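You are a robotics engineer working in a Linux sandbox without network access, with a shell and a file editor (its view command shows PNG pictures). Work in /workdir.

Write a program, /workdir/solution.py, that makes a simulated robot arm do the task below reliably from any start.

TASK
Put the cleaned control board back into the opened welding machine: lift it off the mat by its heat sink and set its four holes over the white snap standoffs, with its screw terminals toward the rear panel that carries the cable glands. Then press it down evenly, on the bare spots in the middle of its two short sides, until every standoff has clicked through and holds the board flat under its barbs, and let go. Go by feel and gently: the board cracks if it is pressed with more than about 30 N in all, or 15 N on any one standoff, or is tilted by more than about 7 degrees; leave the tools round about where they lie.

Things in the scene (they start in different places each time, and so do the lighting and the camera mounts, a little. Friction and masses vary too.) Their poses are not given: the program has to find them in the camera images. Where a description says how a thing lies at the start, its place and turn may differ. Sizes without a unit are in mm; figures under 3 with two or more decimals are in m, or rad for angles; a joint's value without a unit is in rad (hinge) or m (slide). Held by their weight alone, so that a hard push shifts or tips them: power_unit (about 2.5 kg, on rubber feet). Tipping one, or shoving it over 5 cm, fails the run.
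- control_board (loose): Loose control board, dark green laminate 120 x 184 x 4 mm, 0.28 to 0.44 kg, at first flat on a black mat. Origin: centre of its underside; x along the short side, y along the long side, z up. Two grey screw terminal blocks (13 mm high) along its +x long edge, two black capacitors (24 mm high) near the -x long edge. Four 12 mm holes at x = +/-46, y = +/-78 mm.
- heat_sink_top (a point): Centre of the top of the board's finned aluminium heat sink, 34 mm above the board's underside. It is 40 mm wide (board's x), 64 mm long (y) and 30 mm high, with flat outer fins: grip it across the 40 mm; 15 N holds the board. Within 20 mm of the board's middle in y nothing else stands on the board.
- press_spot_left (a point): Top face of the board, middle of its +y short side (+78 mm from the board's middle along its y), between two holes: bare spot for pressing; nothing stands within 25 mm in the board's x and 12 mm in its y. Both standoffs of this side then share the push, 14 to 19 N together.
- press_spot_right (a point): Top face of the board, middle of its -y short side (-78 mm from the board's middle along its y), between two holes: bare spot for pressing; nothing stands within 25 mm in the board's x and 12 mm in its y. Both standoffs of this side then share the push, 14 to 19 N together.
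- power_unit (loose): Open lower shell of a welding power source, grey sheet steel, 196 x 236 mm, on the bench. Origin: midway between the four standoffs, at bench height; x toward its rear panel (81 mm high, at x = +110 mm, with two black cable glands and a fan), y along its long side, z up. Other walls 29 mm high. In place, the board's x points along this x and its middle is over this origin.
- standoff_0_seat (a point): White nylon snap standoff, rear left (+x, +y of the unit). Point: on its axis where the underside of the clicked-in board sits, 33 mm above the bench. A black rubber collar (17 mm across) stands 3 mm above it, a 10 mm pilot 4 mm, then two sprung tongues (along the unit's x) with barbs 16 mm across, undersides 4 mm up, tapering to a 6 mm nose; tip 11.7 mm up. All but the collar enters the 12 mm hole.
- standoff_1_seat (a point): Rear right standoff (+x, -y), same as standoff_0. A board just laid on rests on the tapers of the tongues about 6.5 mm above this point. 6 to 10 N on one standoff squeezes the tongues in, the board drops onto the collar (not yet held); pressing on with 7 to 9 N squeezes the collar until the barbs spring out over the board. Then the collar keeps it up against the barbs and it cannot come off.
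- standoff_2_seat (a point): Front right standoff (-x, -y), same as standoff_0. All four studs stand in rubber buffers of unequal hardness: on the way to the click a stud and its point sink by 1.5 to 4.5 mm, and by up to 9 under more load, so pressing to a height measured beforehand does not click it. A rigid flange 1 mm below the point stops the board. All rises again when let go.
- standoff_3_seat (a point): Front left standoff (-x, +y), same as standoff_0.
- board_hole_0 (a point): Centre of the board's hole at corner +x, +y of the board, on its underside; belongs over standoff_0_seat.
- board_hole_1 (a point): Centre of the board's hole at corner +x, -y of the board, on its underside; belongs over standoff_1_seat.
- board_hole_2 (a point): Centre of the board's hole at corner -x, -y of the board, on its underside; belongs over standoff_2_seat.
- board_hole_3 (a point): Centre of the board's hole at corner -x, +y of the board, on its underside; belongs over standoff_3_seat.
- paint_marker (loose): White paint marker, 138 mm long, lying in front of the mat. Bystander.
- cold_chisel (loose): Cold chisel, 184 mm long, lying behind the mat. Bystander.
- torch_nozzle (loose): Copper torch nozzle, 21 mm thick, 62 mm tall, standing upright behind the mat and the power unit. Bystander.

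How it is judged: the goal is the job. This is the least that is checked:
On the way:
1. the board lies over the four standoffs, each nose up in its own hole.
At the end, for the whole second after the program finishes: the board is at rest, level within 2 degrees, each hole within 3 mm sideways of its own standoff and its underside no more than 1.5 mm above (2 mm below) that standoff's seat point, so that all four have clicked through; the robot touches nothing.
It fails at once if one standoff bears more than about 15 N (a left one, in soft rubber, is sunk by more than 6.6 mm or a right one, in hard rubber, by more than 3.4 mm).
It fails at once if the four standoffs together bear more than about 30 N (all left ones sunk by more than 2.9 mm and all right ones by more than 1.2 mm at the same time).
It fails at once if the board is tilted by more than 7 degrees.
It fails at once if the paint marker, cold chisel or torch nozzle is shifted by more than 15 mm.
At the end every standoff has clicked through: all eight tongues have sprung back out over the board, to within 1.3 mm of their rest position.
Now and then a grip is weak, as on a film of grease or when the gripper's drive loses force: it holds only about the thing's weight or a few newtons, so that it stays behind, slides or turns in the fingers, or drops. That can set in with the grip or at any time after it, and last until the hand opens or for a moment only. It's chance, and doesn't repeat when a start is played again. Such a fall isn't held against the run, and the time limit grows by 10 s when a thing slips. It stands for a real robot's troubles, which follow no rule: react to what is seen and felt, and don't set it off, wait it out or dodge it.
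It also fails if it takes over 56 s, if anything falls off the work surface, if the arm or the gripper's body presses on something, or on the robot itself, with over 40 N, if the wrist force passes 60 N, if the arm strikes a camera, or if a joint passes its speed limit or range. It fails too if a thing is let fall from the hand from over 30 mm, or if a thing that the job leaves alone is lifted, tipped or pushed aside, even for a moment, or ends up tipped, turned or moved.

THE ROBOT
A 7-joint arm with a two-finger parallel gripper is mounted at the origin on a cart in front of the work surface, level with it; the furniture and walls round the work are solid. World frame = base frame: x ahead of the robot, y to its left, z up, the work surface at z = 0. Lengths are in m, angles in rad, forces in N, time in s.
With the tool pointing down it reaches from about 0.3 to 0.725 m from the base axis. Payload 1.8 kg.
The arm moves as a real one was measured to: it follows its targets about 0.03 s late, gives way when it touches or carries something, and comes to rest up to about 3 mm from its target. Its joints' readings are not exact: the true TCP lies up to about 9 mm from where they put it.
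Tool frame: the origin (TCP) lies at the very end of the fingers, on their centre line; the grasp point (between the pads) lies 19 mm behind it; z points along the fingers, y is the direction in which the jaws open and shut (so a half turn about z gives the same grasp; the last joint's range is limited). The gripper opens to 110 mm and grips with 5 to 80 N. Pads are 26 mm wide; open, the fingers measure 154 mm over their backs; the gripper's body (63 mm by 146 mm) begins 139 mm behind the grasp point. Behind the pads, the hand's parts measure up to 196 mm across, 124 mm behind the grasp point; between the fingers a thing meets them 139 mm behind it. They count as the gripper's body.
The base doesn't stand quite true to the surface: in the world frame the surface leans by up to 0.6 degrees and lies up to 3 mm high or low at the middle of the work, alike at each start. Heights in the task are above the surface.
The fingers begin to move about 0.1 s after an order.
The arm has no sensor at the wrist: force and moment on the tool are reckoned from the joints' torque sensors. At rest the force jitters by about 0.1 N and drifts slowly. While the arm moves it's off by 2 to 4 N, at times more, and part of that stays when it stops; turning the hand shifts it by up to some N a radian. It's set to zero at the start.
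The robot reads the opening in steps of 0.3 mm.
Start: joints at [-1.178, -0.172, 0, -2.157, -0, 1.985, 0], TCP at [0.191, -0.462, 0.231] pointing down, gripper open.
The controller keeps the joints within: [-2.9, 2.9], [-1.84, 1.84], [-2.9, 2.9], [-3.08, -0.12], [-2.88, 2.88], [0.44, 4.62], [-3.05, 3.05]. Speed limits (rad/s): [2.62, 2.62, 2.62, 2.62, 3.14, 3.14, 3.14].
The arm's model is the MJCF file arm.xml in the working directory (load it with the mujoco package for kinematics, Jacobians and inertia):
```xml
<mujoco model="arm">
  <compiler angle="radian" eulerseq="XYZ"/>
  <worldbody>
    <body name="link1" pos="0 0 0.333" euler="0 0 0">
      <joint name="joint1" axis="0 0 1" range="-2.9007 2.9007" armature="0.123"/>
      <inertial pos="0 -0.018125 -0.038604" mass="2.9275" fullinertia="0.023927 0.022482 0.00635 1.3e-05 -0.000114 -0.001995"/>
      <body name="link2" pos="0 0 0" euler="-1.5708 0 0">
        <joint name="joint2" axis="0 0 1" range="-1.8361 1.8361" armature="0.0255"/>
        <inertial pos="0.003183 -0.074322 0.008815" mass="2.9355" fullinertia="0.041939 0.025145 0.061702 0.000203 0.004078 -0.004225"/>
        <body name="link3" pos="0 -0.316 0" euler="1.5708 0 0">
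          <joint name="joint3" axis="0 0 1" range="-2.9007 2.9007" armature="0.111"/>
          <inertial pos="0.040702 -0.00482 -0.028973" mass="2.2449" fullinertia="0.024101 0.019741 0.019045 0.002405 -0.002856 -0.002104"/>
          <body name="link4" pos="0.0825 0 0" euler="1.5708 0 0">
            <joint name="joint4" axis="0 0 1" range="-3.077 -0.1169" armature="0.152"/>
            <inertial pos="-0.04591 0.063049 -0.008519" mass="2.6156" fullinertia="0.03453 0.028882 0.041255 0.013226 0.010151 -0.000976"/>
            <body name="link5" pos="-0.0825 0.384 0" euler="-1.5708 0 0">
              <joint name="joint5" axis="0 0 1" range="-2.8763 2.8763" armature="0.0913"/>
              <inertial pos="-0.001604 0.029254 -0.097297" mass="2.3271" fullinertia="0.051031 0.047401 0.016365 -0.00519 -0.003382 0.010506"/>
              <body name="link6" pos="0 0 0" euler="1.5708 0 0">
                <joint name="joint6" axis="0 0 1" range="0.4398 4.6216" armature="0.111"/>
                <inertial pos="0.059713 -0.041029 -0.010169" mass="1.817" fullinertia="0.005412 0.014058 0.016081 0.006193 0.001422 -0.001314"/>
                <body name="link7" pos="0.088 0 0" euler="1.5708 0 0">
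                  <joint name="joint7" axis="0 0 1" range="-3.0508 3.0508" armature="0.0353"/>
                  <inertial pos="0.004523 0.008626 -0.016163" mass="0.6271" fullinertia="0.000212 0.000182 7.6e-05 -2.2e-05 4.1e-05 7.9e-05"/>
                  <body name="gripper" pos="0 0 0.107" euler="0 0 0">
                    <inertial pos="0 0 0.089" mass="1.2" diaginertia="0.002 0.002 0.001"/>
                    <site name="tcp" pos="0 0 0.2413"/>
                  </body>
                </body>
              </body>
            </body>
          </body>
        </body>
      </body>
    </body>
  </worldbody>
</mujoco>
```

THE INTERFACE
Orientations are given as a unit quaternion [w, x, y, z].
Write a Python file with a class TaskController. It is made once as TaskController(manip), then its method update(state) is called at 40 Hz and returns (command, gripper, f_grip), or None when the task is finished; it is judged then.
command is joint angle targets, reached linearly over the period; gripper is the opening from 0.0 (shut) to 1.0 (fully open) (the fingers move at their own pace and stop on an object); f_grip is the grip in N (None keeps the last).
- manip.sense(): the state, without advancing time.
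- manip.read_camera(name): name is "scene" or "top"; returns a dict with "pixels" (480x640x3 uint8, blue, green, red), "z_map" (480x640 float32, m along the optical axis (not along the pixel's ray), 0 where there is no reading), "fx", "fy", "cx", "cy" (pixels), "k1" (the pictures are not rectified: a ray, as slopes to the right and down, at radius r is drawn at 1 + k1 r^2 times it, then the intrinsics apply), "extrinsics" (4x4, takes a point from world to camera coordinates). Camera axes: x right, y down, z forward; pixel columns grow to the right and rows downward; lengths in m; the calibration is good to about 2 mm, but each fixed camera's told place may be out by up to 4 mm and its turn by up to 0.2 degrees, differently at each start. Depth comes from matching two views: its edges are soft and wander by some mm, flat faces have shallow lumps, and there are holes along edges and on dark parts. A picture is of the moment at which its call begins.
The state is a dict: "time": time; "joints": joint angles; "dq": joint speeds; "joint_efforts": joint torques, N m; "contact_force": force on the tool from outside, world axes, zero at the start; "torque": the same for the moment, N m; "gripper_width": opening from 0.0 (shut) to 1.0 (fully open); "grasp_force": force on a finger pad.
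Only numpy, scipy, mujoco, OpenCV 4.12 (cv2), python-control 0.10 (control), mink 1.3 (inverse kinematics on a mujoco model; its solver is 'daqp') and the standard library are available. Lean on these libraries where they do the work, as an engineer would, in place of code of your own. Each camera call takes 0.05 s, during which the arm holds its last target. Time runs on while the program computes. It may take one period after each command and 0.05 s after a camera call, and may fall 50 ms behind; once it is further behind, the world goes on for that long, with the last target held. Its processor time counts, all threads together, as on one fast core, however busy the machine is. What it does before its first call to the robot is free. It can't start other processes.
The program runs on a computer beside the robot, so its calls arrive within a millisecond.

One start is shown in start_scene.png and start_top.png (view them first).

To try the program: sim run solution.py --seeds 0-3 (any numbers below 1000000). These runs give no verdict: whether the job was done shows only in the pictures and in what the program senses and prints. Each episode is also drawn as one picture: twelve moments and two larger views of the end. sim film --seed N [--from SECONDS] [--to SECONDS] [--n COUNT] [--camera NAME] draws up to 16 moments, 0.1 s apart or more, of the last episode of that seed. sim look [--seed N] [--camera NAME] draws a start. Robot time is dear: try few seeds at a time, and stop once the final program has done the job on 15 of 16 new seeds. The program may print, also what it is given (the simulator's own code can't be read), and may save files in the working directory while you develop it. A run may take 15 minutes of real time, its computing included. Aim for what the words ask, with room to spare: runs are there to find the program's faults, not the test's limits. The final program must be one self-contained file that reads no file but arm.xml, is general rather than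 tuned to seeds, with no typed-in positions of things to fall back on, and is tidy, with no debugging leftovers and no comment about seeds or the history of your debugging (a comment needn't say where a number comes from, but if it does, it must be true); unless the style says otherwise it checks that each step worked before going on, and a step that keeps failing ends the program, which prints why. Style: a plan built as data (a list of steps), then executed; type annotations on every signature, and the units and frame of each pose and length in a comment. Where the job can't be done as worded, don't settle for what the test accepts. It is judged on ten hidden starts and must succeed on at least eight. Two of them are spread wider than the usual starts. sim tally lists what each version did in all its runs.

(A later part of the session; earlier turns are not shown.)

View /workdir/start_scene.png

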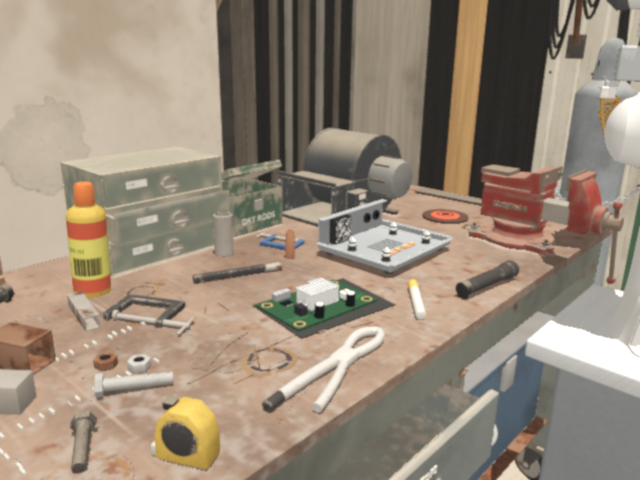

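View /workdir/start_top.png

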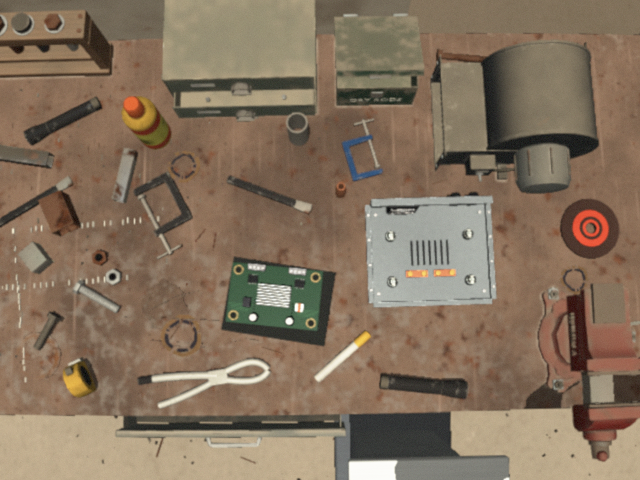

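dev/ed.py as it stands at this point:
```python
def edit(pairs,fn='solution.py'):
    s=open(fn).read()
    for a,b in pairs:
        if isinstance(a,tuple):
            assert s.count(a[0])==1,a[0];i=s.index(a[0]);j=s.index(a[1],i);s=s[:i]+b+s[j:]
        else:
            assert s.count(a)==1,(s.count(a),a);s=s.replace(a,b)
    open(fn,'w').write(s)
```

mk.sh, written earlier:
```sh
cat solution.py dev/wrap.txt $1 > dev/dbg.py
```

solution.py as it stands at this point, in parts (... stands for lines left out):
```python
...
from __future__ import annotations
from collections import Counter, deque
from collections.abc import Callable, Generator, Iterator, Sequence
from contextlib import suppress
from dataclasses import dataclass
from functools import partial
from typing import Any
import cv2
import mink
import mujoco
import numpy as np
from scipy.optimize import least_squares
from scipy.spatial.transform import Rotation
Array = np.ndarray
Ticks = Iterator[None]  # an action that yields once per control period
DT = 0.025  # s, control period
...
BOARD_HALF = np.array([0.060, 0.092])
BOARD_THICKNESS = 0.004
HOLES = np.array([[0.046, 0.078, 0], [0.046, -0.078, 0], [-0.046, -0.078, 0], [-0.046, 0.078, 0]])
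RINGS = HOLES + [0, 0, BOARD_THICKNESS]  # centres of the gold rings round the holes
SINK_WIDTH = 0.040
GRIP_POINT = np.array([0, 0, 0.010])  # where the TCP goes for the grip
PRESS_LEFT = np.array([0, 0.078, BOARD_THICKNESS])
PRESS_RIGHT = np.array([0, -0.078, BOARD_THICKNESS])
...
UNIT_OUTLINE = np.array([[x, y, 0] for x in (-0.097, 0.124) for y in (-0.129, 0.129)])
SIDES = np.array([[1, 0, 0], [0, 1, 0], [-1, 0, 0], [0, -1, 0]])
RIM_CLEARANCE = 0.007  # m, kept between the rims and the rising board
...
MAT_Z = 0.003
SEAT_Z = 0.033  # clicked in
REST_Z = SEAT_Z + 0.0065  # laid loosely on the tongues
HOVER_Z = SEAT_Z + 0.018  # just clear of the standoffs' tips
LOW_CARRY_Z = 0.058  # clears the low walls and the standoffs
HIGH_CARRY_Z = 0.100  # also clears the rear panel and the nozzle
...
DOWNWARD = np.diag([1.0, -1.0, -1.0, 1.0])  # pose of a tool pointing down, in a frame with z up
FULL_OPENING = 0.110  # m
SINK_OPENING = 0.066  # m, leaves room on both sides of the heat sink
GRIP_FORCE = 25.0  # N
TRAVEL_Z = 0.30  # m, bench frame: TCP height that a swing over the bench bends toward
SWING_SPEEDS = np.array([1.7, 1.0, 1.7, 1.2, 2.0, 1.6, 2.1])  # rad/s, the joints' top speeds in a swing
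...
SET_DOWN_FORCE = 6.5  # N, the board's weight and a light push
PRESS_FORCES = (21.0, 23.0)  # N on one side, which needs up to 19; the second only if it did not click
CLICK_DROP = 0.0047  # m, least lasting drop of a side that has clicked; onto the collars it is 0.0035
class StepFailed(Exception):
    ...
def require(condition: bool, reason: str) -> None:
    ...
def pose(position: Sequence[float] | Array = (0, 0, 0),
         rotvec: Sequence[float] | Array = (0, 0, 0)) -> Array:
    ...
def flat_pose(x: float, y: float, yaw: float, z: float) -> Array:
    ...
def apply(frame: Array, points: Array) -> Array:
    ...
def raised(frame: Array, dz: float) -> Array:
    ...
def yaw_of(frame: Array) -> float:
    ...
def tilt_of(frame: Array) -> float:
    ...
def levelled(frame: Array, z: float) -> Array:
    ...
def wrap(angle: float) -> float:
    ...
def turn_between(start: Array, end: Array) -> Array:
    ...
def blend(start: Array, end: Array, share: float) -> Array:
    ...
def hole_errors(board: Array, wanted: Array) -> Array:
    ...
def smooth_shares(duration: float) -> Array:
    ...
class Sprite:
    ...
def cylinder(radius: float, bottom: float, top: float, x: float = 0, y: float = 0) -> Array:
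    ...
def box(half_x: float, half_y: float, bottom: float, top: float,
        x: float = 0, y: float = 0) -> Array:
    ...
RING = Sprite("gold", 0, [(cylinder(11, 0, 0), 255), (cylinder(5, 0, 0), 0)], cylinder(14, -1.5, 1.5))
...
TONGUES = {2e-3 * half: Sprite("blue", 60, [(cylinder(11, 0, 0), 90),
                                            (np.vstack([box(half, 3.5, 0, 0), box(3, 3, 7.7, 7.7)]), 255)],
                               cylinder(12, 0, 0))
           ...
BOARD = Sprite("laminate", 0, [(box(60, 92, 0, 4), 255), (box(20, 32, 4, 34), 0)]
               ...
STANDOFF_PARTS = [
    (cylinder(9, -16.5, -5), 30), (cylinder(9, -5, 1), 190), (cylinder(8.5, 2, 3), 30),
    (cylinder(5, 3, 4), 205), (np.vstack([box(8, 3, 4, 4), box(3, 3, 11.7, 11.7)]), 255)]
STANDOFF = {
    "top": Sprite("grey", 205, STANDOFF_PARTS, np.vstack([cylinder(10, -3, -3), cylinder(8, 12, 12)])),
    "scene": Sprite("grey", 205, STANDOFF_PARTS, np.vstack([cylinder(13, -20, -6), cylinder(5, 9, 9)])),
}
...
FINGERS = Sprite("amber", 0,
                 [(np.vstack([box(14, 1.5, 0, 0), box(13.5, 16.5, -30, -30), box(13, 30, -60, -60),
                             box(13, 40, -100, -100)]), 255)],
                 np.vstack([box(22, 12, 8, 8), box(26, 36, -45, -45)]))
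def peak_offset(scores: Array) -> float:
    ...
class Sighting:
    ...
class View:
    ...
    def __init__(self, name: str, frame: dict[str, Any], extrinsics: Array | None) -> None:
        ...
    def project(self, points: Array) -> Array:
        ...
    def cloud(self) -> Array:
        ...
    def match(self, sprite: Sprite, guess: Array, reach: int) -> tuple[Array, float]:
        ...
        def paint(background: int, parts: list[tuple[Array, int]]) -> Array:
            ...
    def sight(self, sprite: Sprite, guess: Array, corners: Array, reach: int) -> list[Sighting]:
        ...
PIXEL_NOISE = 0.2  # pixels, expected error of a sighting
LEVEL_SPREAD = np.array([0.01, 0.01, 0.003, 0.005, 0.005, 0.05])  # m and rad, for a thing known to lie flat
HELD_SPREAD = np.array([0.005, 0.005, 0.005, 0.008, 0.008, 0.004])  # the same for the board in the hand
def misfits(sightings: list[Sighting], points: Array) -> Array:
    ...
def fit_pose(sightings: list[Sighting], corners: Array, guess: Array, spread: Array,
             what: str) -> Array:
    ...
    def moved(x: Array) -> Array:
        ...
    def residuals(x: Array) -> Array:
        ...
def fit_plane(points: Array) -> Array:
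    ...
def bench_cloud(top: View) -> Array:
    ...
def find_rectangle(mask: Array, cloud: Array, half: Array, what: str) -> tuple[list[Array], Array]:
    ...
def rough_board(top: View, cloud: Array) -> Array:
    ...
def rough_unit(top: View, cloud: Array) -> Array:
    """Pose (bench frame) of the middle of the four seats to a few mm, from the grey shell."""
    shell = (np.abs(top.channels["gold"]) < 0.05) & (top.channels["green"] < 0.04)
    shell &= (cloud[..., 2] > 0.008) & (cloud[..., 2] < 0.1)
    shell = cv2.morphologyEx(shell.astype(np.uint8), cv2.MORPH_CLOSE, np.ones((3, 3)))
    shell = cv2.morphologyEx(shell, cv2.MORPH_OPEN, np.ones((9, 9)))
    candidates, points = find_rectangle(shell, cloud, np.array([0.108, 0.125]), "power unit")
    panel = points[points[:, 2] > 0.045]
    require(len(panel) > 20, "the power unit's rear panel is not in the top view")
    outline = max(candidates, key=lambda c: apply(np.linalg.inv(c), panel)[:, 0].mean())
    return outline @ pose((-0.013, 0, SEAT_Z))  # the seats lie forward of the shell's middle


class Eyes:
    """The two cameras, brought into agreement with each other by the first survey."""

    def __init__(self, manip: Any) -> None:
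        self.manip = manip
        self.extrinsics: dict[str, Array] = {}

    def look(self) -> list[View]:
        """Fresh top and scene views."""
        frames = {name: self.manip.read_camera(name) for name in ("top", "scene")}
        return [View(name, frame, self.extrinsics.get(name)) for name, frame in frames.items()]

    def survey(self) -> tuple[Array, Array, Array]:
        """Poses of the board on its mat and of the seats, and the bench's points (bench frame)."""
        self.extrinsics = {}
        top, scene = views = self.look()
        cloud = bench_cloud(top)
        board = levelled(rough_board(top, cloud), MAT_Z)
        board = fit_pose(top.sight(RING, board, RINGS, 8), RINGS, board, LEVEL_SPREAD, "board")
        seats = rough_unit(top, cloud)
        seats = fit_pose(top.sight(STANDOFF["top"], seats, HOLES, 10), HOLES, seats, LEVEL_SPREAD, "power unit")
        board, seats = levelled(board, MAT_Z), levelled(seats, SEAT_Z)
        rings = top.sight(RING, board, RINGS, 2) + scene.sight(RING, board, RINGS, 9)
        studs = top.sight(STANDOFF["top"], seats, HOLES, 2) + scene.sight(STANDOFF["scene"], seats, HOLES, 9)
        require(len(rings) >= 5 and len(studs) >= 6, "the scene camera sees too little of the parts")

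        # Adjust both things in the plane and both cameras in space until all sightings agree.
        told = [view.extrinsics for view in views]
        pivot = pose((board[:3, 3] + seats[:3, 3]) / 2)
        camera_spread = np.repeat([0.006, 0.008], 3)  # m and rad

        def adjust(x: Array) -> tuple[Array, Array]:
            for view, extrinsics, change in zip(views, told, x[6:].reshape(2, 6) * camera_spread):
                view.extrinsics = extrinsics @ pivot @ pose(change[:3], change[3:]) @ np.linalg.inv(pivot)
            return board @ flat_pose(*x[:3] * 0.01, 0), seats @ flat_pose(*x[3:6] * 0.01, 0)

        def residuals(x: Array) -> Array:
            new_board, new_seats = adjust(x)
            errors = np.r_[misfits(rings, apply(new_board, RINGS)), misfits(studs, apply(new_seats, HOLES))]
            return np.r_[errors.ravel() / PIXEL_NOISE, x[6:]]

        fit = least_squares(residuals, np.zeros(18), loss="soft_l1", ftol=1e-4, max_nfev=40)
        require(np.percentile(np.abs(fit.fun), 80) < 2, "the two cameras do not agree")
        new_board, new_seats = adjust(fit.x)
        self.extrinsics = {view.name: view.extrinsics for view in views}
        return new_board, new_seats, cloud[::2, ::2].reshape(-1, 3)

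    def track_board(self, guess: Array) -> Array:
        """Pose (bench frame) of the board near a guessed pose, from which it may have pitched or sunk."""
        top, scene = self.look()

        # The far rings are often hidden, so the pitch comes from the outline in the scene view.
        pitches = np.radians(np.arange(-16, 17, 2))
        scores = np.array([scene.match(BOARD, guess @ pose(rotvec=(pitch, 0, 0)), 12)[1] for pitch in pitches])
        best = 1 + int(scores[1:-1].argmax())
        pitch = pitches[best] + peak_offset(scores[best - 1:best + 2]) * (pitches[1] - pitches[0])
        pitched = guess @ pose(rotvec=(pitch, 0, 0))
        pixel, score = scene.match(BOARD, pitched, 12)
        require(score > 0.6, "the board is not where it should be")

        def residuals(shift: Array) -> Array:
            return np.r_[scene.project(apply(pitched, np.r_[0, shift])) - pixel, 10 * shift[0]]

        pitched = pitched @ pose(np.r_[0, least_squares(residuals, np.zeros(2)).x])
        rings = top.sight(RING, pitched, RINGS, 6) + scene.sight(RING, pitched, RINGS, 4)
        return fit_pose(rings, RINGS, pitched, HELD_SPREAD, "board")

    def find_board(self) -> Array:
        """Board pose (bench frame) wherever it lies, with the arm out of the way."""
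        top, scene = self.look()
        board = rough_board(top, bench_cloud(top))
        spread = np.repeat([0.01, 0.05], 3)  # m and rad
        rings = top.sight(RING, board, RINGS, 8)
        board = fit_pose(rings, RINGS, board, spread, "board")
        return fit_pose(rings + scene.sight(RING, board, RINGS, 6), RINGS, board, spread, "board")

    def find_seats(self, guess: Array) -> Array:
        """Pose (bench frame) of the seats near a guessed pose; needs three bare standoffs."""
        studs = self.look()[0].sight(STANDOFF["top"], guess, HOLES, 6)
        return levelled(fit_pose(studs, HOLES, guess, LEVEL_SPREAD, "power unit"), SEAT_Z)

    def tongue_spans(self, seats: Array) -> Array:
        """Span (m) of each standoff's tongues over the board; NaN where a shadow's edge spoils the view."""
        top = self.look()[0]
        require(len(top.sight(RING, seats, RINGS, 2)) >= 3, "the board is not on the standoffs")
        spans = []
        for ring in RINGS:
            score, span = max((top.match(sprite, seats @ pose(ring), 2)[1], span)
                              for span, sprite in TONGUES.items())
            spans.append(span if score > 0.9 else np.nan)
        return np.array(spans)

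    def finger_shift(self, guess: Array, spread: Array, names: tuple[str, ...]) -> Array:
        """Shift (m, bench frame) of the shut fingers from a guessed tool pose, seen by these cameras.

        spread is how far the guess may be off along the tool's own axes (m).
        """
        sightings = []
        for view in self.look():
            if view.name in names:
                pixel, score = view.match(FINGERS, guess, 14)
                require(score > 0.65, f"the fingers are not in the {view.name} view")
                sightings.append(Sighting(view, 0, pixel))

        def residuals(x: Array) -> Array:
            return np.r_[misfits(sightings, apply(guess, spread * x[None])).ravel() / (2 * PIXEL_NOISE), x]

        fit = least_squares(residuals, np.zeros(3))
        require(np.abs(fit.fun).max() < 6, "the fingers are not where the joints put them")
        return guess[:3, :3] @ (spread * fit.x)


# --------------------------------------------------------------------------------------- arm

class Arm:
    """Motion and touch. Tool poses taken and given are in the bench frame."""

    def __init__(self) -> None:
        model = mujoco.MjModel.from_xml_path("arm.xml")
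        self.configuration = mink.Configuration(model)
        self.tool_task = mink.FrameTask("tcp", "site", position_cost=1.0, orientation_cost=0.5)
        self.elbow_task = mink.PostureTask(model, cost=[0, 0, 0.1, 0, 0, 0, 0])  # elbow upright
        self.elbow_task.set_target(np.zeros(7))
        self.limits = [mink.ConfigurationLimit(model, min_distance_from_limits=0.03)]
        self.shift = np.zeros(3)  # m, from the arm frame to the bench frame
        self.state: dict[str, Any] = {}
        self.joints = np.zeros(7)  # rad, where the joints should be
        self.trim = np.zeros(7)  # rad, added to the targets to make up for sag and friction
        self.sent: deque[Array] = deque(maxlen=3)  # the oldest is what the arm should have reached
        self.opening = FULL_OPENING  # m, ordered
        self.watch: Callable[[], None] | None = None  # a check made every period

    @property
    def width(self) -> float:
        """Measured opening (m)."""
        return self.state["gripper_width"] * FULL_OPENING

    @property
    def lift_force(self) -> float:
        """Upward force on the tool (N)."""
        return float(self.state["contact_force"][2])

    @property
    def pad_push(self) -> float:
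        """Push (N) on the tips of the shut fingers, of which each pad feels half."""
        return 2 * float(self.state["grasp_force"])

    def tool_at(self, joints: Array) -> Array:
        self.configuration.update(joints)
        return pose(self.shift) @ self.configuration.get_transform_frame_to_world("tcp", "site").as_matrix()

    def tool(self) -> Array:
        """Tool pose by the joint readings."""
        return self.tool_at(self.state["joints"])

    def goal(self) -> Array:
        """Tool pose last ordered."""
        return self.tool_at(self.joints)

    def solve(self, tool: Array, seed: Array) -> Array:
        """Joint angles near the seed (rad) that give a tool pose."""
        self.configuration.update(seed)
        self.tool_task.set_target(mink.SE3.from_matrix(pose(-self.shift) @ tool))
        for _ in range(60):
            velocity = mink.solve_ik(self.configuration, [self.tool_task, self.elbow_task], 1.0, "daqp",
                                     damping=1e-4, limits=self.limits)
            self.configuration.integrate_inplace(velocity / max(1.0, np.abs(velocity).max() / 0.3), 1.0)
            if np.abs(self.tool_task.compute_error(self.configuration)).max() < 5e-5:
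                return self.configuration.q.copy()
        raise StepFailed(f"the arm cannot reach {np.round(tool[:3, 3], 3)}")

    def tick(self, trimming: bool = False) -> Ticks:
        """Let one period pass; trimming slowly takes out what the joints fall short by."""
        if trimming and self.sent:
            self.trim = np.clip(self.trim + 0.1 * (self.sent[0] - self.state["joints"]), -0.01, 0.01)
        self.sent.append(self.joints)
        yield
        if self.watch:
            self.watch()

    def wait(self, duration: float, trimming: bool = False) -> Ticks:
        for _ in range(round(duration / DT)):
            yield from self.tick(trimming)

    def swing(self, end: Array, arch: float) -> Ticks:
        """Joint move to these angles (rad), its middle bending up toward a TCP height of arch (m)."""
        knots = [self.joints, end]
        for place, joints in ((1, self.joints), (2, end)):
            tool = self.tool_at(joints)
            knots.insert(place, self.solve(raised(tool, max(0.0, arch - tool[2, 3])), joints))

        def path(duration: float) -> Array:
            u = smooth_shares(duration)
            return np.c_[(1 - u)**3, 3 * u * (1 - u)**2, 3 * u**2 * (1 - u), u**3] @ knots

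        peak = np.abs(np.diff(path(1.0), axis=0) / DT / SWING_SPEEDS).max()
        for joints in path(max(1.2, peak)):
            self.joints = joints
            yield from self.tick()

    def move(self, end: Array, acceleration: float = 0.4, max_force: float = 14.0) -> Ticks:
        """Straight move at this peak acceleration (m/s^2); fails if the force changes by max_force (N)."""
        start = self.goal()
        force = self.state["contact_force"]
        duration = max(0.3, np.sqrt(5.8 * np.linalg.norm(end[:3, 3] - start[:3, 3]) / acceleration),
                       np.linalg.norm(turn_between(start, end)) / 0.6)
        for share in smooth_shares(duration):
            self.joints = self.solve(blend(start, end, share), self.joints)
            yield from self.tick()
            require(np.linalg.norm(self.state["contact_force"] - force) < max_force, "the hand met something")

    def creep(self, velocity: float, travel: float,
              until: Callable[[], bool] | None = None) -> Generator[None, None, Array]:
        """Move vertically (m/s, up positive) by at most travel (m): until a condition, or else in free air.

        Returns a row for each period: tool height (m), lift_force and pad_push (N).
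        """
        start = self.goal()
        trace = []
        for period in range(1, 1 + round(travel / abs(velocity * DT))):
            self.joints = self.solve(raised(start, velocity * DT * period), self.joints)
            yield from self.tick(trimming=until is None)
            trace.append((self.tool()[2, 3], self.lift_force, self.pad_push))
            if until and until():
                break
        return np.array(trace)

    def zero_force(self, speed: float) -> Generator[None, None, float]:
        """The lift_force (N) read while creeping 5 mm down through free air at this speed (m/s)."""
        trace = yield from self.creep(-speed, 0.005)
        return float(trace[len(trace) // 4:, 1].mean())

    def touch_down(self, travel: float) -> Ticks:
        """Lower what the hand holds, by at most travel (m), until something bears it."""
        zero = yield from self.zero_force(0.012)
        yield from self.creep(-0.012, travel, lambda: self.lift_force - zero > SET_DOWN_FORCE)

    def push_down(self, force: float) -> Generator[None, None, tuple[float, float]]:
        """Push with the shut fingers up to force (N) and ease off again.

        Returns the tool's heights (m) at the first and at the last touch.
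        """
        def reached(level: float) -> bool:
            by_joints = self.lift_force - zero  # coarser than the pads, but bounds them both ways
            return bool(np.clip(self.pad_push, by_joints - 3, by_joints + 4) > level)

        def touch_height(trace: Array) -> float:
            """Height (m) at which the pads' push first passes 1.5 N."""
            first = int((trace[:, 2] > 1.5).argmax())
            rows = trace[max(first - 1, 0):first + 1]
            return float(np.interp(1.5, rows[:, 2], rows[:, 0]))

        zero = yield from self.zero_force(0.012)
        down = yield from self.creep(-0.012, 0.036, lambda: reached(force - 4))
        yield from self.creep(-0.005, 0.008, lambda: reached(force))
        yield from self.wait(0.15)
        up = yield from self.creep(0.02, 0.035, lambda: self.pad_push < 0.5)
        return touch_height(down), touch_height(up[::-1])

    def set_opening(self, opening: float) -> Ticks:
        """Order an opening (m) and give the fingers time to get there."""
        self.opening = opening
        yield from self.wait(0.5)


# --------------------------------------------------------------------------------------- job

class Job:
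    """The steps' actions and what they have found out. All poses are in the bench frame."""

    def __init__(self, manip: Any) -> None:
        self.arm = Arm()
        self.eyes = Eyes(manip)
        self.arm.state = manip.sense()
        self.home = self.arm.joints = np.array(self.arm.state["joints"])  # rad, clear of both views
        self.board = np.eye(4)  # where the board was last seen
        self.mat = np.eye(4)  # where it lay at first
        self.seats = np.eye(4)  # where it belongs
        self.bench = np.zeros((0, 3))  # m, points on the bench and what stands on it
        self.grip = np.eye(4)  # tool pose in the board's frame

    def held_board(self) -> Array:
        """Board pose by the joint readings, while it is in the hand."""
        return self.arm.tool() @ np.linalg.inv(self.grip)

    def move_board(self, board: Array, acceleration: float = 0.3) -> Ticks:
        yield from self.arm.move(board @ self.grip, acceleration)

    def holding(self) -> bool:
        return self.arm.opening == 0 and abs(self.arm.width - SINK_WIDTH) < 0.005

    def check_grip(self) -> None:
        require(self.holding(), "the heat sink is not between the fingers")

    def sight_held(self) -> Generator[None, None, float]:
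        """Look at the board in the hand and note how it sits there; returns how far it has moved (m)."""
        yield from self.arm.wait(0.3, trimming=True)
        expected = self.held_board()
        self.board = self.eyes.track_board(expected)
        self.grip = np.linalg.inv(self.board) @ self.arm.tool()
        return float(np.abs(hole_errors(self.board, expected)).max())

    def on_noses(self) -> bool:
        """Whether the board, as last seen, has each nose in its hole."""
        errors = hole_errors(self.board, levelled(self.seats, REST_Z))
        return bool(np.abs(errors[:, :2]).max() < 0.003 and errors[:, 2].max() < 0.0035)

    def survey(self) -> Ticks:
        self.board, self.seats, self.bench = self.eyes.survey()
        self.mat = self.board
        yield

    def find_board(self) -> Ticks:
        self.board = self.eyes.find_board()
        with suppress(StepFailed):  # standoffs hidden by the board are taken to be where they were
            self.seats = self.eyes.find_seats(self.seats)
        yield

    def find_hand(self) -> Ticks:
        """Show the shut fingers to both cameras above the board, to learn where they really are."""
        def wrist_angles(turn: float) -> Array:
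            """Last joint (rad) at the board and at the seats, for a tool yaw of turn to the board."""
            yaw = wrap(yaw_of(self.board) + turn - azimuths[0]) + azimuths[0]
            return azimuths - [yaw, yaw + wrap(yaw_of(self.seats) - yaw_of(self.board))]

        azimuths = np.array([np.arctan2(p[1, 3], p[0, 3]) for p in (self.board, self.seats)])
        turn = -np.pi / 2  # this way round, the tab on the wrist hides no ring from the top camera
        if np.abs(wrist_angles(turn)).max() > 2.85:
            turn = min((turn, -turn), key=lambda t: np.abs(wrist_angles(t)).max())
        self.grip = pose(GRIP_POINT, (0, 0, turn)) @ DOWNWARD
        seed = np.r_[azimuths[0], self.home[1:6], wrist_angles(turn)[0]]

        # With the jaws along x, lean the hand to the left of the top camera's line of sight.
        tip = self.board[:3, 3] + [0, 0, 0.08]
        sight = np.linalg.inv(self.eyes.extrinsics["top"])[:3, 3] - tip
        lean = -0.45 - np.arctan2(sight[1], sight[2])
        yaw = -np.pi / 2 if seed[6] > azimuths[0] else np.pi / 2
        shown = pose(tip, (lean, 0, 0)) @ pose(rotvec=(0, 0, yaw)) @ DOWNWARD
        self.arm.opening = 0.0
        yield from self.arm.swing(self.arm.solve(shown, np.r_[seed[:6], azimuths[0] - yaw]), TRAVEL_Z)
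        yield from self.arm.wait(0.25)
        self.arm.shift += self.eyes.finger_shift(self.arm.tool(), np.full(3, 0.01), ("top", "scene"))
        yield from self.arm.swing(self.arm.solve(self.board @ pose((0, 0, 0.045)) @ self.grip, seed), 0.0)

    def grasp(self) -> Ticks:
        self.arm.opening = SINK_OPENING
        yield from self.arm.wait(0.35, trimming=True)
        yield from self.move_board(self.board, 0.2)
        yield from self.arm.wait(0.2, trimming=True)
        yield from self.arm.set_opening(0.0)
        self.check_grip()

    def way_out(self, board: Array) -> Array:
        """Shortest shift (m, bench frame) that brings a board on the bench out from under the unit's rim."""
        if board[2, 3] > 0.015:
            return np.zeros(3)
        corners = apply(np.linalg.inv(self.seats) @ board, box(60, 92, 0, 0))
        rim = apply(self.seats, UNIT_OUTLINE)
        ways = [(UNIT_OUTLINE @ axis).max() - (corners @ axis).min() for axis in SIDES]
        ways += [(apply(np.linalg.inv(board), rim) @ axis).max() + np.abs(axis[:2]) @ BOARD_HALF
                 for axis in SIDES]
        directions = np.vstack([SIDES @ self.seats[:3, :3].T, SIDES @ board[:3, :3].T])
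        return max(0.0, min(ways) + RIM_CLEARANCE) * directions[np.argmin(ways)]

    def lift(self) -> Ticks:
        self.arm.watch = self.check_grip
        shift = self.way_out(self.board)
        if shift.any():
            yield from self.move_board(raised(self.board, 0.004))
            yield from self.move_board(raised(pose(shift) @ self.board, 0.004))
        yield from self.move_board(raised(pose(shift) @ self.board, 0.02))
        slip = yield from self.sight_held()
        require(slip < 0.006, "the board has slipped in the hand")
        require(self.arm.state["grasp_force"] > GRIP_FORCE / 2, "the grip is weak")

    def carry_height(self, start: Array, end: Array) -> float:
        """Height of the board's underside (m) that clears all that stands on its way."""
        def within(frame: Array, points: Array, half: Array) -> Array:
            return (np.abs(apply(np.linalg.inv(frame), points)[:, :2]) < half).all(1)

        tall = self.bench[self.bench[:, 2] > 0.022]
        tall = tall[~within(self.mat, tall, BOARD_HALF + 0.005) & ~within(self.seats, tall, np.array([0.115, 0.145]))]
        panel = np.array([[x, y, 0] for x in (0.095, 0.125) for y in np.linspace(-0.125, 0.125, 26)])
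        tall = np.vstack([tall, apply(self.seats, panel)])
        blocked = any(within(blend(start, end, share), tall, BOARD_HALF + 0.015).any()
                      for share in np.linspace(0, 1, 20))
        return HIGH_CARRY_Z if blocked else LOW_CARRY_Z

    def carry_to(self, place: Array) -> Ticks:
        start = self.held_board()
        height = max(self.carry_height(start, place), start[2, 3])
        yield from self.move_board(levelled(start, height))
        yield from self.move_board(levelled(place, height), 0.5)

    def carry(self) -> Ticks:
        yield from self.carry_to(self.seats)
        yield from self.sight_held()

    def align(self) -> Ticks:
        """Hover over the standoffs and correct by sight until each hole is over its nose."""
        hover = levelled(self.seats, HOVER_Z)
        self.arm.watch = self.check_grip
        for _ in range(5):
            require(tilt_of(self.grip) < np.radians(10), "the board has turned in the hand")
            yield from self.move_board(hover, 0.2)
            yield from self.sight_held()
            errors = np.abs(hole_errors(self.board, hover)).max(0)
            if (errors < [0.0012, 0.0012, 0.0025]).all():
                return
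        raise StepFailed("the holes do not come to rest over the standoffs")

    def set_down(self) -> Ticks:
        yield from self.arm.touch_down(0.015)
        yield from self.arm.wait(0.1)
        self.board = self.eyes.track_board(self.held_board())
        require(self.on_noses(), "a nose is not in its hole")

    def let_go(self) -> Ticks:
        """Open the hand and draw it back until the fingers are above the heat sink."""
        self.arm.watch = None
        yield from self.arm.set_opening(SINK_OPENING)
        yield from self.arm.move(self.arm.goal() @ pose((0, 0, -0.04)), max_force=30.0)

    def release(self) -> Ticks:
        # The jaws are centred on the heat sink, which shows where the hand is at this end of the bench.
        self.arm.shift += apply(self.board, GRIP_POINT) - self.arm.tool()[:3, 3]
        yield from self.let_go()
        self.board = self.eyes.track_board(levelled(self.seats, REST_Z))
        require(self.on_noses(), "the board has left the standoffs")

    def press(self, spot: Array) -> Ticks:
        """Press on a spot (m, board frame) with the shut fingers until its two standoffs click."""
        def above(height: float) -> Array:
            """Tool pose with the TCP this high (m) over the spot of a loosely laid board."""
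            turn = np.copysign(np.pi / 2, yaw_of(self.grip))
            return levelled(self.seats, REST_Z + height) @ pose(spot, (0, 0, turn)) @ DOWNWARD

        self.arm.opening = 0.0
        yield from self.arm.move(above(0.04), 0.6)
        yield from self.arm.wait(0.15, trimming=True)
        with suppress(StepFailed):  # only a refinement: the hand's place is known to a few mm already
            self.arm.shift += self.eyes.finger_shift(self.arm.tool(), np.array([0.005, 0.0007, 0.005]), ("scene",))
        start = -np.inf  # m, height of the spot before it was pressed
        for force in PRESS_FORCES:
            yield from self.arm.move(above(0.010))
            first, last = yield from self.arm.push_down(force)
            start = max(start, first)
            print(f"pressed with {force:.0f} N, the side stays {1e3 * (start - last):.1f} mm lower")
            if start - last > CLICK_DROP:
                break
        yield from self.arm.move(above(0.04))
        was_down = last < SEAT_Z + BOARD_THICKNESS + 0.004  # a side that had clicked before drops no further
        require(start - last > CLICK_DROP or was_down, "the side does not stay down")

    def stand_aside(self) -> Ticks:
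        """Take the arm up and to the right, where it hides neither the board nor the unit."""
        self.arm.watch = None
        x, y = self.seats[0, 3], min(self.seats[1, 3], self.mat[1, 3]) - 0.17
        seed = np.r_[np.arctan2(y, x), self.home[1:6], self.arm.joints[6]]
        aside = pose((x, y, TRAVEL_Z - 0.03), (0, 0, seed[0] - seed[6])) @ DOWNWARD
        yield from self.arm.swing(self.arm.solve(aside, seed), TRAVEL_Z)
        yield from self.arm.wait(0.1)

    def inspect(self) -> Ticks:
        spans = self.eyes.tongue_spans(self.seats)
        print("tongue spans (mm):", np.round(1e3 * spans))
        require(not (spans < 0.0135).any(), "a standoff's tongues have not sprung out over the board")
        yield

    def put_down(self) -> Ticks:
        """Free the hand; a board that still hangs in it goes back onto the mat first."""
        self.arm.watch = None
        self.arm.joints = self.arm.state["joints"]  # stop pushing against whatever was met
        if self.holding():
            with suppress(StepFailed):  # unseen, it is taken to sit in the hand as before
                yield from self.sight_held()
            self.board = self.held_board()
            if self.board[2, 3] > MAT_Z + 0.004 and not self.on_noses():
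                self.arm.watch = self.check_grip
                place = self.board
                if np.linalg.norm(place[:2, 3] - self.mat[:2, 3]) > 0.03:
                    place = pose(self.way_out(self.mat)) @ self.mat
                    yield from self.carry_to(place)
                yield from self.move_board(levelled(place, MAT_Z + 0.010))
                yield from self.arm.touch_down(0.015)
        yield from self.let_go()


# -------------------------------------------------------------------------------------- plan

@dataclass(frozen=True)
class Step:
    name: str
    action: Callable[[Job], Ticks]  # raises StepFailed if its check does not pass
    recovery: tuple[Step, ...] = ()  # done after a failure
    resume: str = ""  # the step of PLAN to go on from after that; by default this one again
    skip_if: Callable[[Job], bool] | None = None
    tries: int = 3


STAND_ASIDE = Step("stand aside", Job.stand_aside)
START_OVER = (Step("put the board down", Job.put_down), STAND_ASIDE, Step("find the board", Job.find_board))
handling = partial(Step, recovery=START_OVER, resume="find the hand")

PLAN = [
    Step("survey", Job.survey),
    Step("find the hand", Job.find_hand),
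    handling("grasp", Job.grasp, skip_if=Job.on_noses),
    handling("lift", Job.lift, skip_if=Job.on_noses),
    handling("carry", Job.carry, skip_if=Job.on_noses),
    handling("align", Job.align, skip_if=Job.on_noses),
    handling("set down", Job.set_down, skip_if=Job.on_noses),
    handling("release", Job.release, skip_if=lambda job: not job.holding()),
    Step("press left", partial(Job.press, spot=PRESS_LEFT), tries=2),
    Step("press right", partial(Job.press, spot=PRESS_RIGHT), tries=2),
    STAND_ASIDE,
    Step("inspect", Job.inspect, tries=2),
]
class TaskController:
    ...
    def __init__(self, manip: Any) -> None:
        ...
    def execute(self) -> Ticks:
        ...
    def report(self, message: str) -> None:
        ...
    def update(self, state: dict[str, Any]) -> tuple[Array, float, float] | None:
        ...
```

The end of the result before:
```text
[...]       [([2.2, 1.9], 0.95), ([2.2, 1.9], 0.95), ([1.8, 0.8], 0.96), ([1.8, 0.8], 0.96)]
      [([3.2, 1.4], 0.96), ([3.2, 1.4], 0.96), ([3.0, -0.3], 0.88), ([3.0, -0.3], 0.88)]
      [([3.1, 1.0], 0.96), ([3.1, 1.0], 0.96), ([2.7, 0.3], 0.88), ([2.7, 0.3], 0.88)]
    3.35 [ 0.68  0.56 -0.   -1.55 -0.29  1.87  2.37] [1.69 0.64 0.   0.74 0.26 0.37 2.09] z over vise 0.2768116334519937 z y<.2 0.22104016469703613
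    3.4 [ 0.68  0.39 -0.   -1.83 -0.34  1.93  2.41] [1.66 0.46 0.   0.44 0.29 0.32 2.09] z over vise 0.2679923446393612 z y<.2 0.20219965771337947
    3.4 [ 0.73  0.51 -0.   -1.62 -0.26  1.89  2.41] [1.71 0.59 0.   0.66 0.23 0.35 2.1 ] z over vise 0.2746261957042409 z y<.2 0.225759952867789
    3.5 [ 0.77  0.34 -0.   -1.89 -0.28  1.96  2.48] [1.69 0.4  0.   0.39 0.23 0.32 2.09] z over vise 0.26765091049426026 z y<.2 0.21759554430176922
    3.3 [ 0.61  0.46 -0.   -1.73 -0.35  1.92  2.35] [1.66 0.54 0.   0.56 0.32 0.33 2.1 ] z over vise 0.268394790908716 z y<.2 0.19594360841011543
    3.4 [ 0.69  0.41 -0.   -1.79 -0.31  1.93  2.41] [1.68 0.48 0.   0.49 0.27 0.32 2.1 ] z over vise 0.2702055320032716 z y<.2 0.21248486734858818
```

```bash
cd /workdir; cat > dev/e5.py <<'E'
from ed import edit
edit([
(("    def put_down(","        yield from self.let_go()\n\n\n"),'''    def put_down(self) -> Ticks:
        """Free the hand; a board that still hangs in it is first laid on the mat or the standoffs."""
        self.arm.watch = None
        self.arm.joints = self.arm.state["joints"]  # stop pushing against whatever was met
        if self.holding():
            with suppress(StepFailed):  # unseen, it is taken to sit in the hand as before
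                yield from self.sight_held()
            self.board = self.held_board()
            if self.board[2, 3] > MAT_Z + 0.004 and not self.on_noses():
                self.arm.watch = self.check_grip
                places = (raised(pose(self.way_out(self.mat)) @ self.mat, 0.010), levelled(self.seats, HOVER_Z))
                distances = [np.linalg.norm(place[:2, 3] - self.board[:2, 3]) for place in places]
                place = places[np.argmin(distances)]
                if min(distances) > 0.02:
                    yield from self.carry_to(place)
                yield from self.move_board(place)
                yield from self.arm.touch_down(0.018)
'''),
('handling("set down", Job.set_down, skip_if=Job.on_noses)','Step("set down", Job.set_down, resume="align", skip_if=Job.on_noses)'),
])
E
python dev/e5.py; sh dev/mk.sh; rm data/run_*; sim run dev/dbg.py --seeds 20-27 > dev/log1.txt; grep -vE "done$|drawn" dev/log1.txt | cut -c1-150
```

```text
seed 20: ran (31.42 s, 0.72 s of it while the program computed)
  peaks (forces smoothed over 0.04 s; joint_speed as a share of its limit): {'wrist_N': 21.84, 'joint_speed': 0.68}
  printed:
          shift [0. 0. 0.] + [-4.15 -8.78 -0.2 ]
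          t 8.1 board-guess [-1.79  0.12 -0.38 -0.07  0.08 -0.03]  in seats [-52.   245.16 -11.28  -0.05  -0.05  18.33]
          t 11.2 board-guess [-1.83  1.67 -1.74  0.16  0.36 -0.04]  in seats [-1.88  1.59 23.35  0.2   0.34 -0.02]
          t 12.2 board-guess [-0.72  0.02  0.06 -0.05  0.09 -0.1 ]  in seats [-0.44  0.46 18.09  0.04  0.18 -0.07]
          t 13.6 board-guess [ 0.11 -0.16 -0.32  0.09  0.11  0.06]  in seats [-0.95  0.4   6.46  0.06  0.24 -0.02]
          t 15.1 board-guess [-0.91  0.95  0.23  0.    0.04 -0.03]  in seats [-0.91  0.95  6.73  0.    0.04 -0.03]
          shift [-8.28 -7.21 -2.61] + [ 0.03  1.57 -0.34]
    pressed with 21 N, the side stays 5.5 mm lower
          shift [-8.25 -5.63 -2.95] + [ 0.02  1.32 -0.79]
    pressed with 21 N, the side stays 5.9 mm lower
    tongue spans (mm): [16. 16. 16. 16.]
     30.0 s  the board is in place
    data/run_481_265.pkl board [481.38 265.58   3.     0.     0.    18.86] unit [534.35  20.65  33.     0.     0.     0.5 ]
seed 21: ran (32.27 s, 0.72 s of it while the program computed)
  peaks (forces smoothed over 0.04 s; joint_speed as a share of its limit): {'wrist_N': 21.86, 'joint_speed': 0.67}
  printed:
          shift [0. 0. 0.] + [-0.62 -2.31 -0.48]
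          t 8.7 board-guess [-2.7   0.01 -0.75  0.05  0.1   0.08]  in seats [-106.5   232.37  -11.78    0.1     0.07   -4.16]
          t 11.8 board-guess [-1.02  2.02 -2.14  0.14  0.16  0.03]  in seats [-1.19  2.31 22.93  0.22  0.16  0.02]
          t 12.7 board-guess [-0.14  0.14 -0.16  0.06  0.07  0.  ]  in seats [ 0.15  0.41 17.77  0.12  0.17  0.05]
          t 14.2 board-guess [-0.02  0.09 -0.26  0.21  0.27 -0.01]  in seats [-0.22  0.28  5.61  0.29  0.34  0.01]
          t 15.7 board-guess [-0.27  0.31 -0.56  0.3   0.1   0.  ]  in seats [-0.27  0.31  5.94  0.3   0.1   0.  ]
          shift [-4.09  0.32 -3.8 ] + [ 0.03  0.21 -0.42]
    pressed with 21 N, the side stays 5.6 mm lower
          shift [-4.06  0.53 -4.22] + [0.21 1.41 0.18]
    pressed with 21 N, the side stays 5.9 mm lower
    tongue spans (mm): [16. nan 15. 16.]
     30.9 s  the board is in place
    data/run_483_260.pkl board [483.9  260.49   3.     0.     0.   -11.3 ] unit [558.52  17.65  33.     0.     0.    -7.05]
seed 22: ran (31.96 s, 0.71 s of it while the program computed)
  peaks (forces smoothed over 0.04 s; joint_speed as a share of its limit): {'wrist_N': 21.92, 'joint_speed': 0.68}
  printed:
          shift [0. 0. 0.] + [-4.14 -6.15 -0.01]
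          t 8.2 board-guess [-1.78 -0.01 -0.2  -0.14  0.16  0.03]  in seats [-21.38 367.56 -11.1   -0.08   0.03   8.46]
          t 11.6 board-guess [-2.36  2.74 -4.4   1.29  0.42  0.08]  in seats [-2.4   2.58 20.59  1.3   0.39  0.06]
          t 12.5 board-guess [ 0.08  0.39 -0.76  0.33  0.12 -0.02]  in seats [ 0.59  0.57 17.04  0.44  0.18 -0.  ]
          t 14.1 board-guess [-0.29  0.11  0.8   0.44  0.18 -0.01]  in seats [-0.25  0.32  4.7   0.76  0.29  0.  ]
          t 15.6 board-guess [-0.31  0.51 -1.17  0.69  0.33 -0.06]  in seats [-0.31  0.51  5.33  0.69  0.33 -0.06]
          shift [-8.46 -3.62 -4.66] + [-0.08  3.29  0.62]
    pressed with 21 N, the side stays 5.4 mm lower
          shift [-8.54 -0.33 -4.04] + [-0.02  0.37 -1.09]
    pressed with 21 N, the side stays 6.0 mm lower
    tongue spans (mm): [16. 16. 17. 17.]
     30.6 s  the board is in place
    data/run_480_313.pkl board [480.   313.31   3.     0.     0.    11.8 ] unit [521.76 -52.39  33.     0.     0.     3.37]
seed 23: ran (32.49 s, 0.79 s of it while the program computed)
  peaks (forces smoothed over 0.04 s; joint_speed as a share of its limit): {'wrist_N': 21.82, 'joint_speed': 0.68}
  printed:
          shift [0. 0. 0.] + [-2.76 -6.15 -2.59]
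          t 8.2 board-guess [-2.44  0.19 -0.13 -0.05 -0.1   0.04]  in seats [-33.46 276.02 -11.13   0.06  -0.15 -24.46]
          t 11.3 board-guess [-2.1   2.72 -3.47 -0.29  0.29 -0.02]  in seats [-2.21  2.54 21.44 -0.35  0.34 -0.07]
          t 12.2 board-guess [-0.2   0.36 -0.26  0.2   0.05 -0.09]  in seats [-0.9   0.4  17.98  0.22  0.04 -0.08]
          t 13.9 board-guess [ 0.06 -0.21  0.53 -0.42  0.18  0.05]  in seats [ 0.51 -0.    6.04 -0.22  0.24 -0.07]
          t 15.3 board-guess [ 0.72 -0.31 -0.23  0.12 -0.05  0.05]  in seats [ 0.72 -0.31  6.27  0.12 -0.05  0.05]
          shift [-6.8  -2.28 -5.92] + [0.17 0.9  2.25]
    pressed with 21 N, the side stays 5.6 mm lower
          shift [-6.63 -1.38 -3.67] + [ 0.17  0.96 -0.5 ]
    pressed with 21 N, the side stays 5.8 mm lower
    tongue spans (mm): [16. 16. 17. 16.]
     31.1 s  the board is in place
    data/run_527_329.pkl board [527.64 329.16   3.     0.     0.   -33.47] unit [516.15  53.36  33.     0.     0.    -9.01]
seed 24: ran (31.82 s, 0.72 s of it while the program computed)
  peaks (forces smoothed over 0.04 s; joint_speed as a share of its limit): {'wrist_N': 21.93, 'joint_speed': 0.68}
  printed:
          shift [0. 0. 0.] + [-4.69 -0.86 -1.73]
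          t 8.2 board-guess [-1.67 -0.07 -0.52 -0.07 -0.    0.09]  in seats [ -9.21 400.42 -11.26   0.02  -0.08 -13.85]
          t 11.8 board-guess [-0.64  4.42 -2.88  0.5   0.19  0.06]  in seats [-0.78  4.43 22.21  0.51  0.17  0.07]
          t 12.7 board-guess [ 0.19  0.04  0.05 -0.15  0.01  0.18]  in seats [ 0.65  0.26 17.9  -0.05  0.08  0.21]
          t 14.2 board-guess [-0.31  0.06 -0.12  0.18  0.19 -0.06]  in seats [0.21 0.09 5.9  0.04 0.15 0.11]
          t 15.6 board-guess [ 0.04  0.27 -0.32  0.11  0.06 -0.02]  in seats [ 0.04  0.27  6.18  0.11  0.06 -0.02]
          shift [-7.05  3.47 -5.25] + [0.03 0.86 1.37]
    pressed with 21 N, the side stays 5.5 mm lower
          shift [-7.01  4.32 -3.88] + [ 0.02  0.96 -1.15]
    pressed with 21 N, the side stays 6.0 mm lower
    tongue spans (mm): [18. 17. 18. 17.]
     30.4 s  the board is in place
    data/run_472_335.pkl board [472.12 335.48   3.     0.     0.   -13.62] unit [482.21 -64.22  33.     0.     0.     0.31]
seed 25: ran (33.22 s, 0.79 s of it while the program computed)
  peaks (forces smoothed over 0.04 s; joint_speed as a share of its limit): {'wrist_N': 21.86, 'joint_speed': 0.67}
  printed:
          shift [0. 0. 0.] + [-6.8  -6.69 -1.86]
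          t 8.2 board-guess [-1.76 -0.03  0.26 -0.5   0.18  0.01]  in seats [ -5.31 342.78 -10.58  -0.47  -0.09  31.71]
          t 11.9 board-guess [-1.79  1.27 -2.72  0.42  0.16 -0.01]  in seats [-1.97  1.49 64.26  0.54  0.23 -0.03]
          t 13.6 board-guess [-0.3   0.41  0.47  0.08 -0.16  0.04]  in seats [-0.72  0.62 18.88  0.15 -0.16  0.05]
          t 15.2 board-guess [ 0.21 -0.11 -0.18 -0.3   0.13 -0.08]  in seats [ 0.07  0.35  5.91 -0.22 -0.03 -0.08]
          t 16.7 board-guess [ 0.17  0.42 -0.29  0.01  0.1  -0.05]  in seats [ 0.17  0.42  6.21  0.01  0.1  -0.05]
          shift [-10.31  -4.93  -4.05] + [0.09 1.22 0.43]
    pressed with 21 N, the side stays 5.5 mm lower
          shift [-10.21  -3.72  -3.62] + [ 0.1   1.45 -0.53]
    pressed with 21 N, the side stays 5.9 mm lower
    tongue spans (mm): [13. 14. 16. 15.]
     31.5 s  inspect: failed, a standoff's tongues have not sprung out over the board
    tongue spans (mm): [13. 14. 16. 15.]
     31.5 s  inspect: failed, a standoff's tongues have not sprung out over the board
     31.5 s  giving up, 'inspect' keeps failing: a standoff's tongues have not sprung out over the board
    data/run_523_369.pkl board [523.02 369.32   3.     0.     0.    28.84] unit [510.32  26.26  33.     0.     0.    -2.85]
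seed 26: ran (33.07 s, 0.74 s of it while the program computed)
  peaks (forces smoothed over 0.04 s; joint_speed as a share of its limit): {'wrist_N': 21.75, 'joint_speed': 0.68}
  printed:
          shift [0. 0. 0.] + [-2.99 -1.11 -2.84]
          t 8.2 board-guess [-2.5   0.25 -0.61 -0.01  0.21  0.04]  in seats [-21.64 402.14 -11.6    0.14   0.12 -22.56]
          t 11.7 board-guess [-1.25  4.33 -2.97  0.2   0.45  0.02]  in seats [-1.31  4.25 22.05  0.17  0.43 -0.02]
          t 12.6 board-guess [ 0.49  0.14 -0.73  0.36 -0.06  0.25]  in seats [ 1.02  0.73 17.11  0.49  0.    0.25]
          t 13.4 board-guess [ 0.01  0.23  0.26 -0.03 -0.16 -0.  ]  in seats [ 0.09  0.43 18.07  0.04 -0.15  0.03]
          t 15.0 board-guess [-0.17  0.16 -0.22  0.34  0.4  -0.04]  in seats [ 0.7   0.26  5.22  0.29  0.13 -0.01]
          t 16.5 board-guess [ 0.38  0.04 -0.89  0.26  0.25 -0.  ]  in seats [ 0.38  0.04  5.61  0.26  0.25 -0.  ]
          shift [-6.62  3.52 -7.18] + [ 0.04 -0.5   2.34]
    pressed with 21 N, the side stays 5.5 mm lower
          shift [-6.58  3.02 -4.85] + [-0.01  0.21 -0.45]
    pressed with 21 N, the side stays 5.9 mm lower
    tongue spans (mm): [17. 16. 16. 16.]
     31.7 s  the board is in place
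    data/run_475_357.pkl board [475.68 357.74   3.     0.     0.   -17.55] unit [530.66 -39.42  33.     0.     0.     5.02]
seed 27: ran (1.68 s, 0.16 s of it while the program computed)
  peaks (forces smoothed over 0.04 s; joint_speed as a share of its limit): {'wrist_N': 0.13, 'joint_speed': 0.0}
  printed:
      0.3 s  find the hand: failed, the arm cannot reach [0.54 0.4  0.3 ]
      0.3 s  find the hand: failed, the arm cannot reach [0.54 0.4  0.3 ]
      0.3 s  find the hand: failed, the arm cannot reach [0.54 0.4  0.3 ]
      0.3 s  giving up, 'find the hand' keeps failing: the arm cannot reach [0.54 0.4  0.3 ]
    data/run_543_401.pkl board [543.9  401.7    3.     0.     0.   -15.64] unit [484.25  58.1   33.     0.     0.    -3.95]
8 run
```

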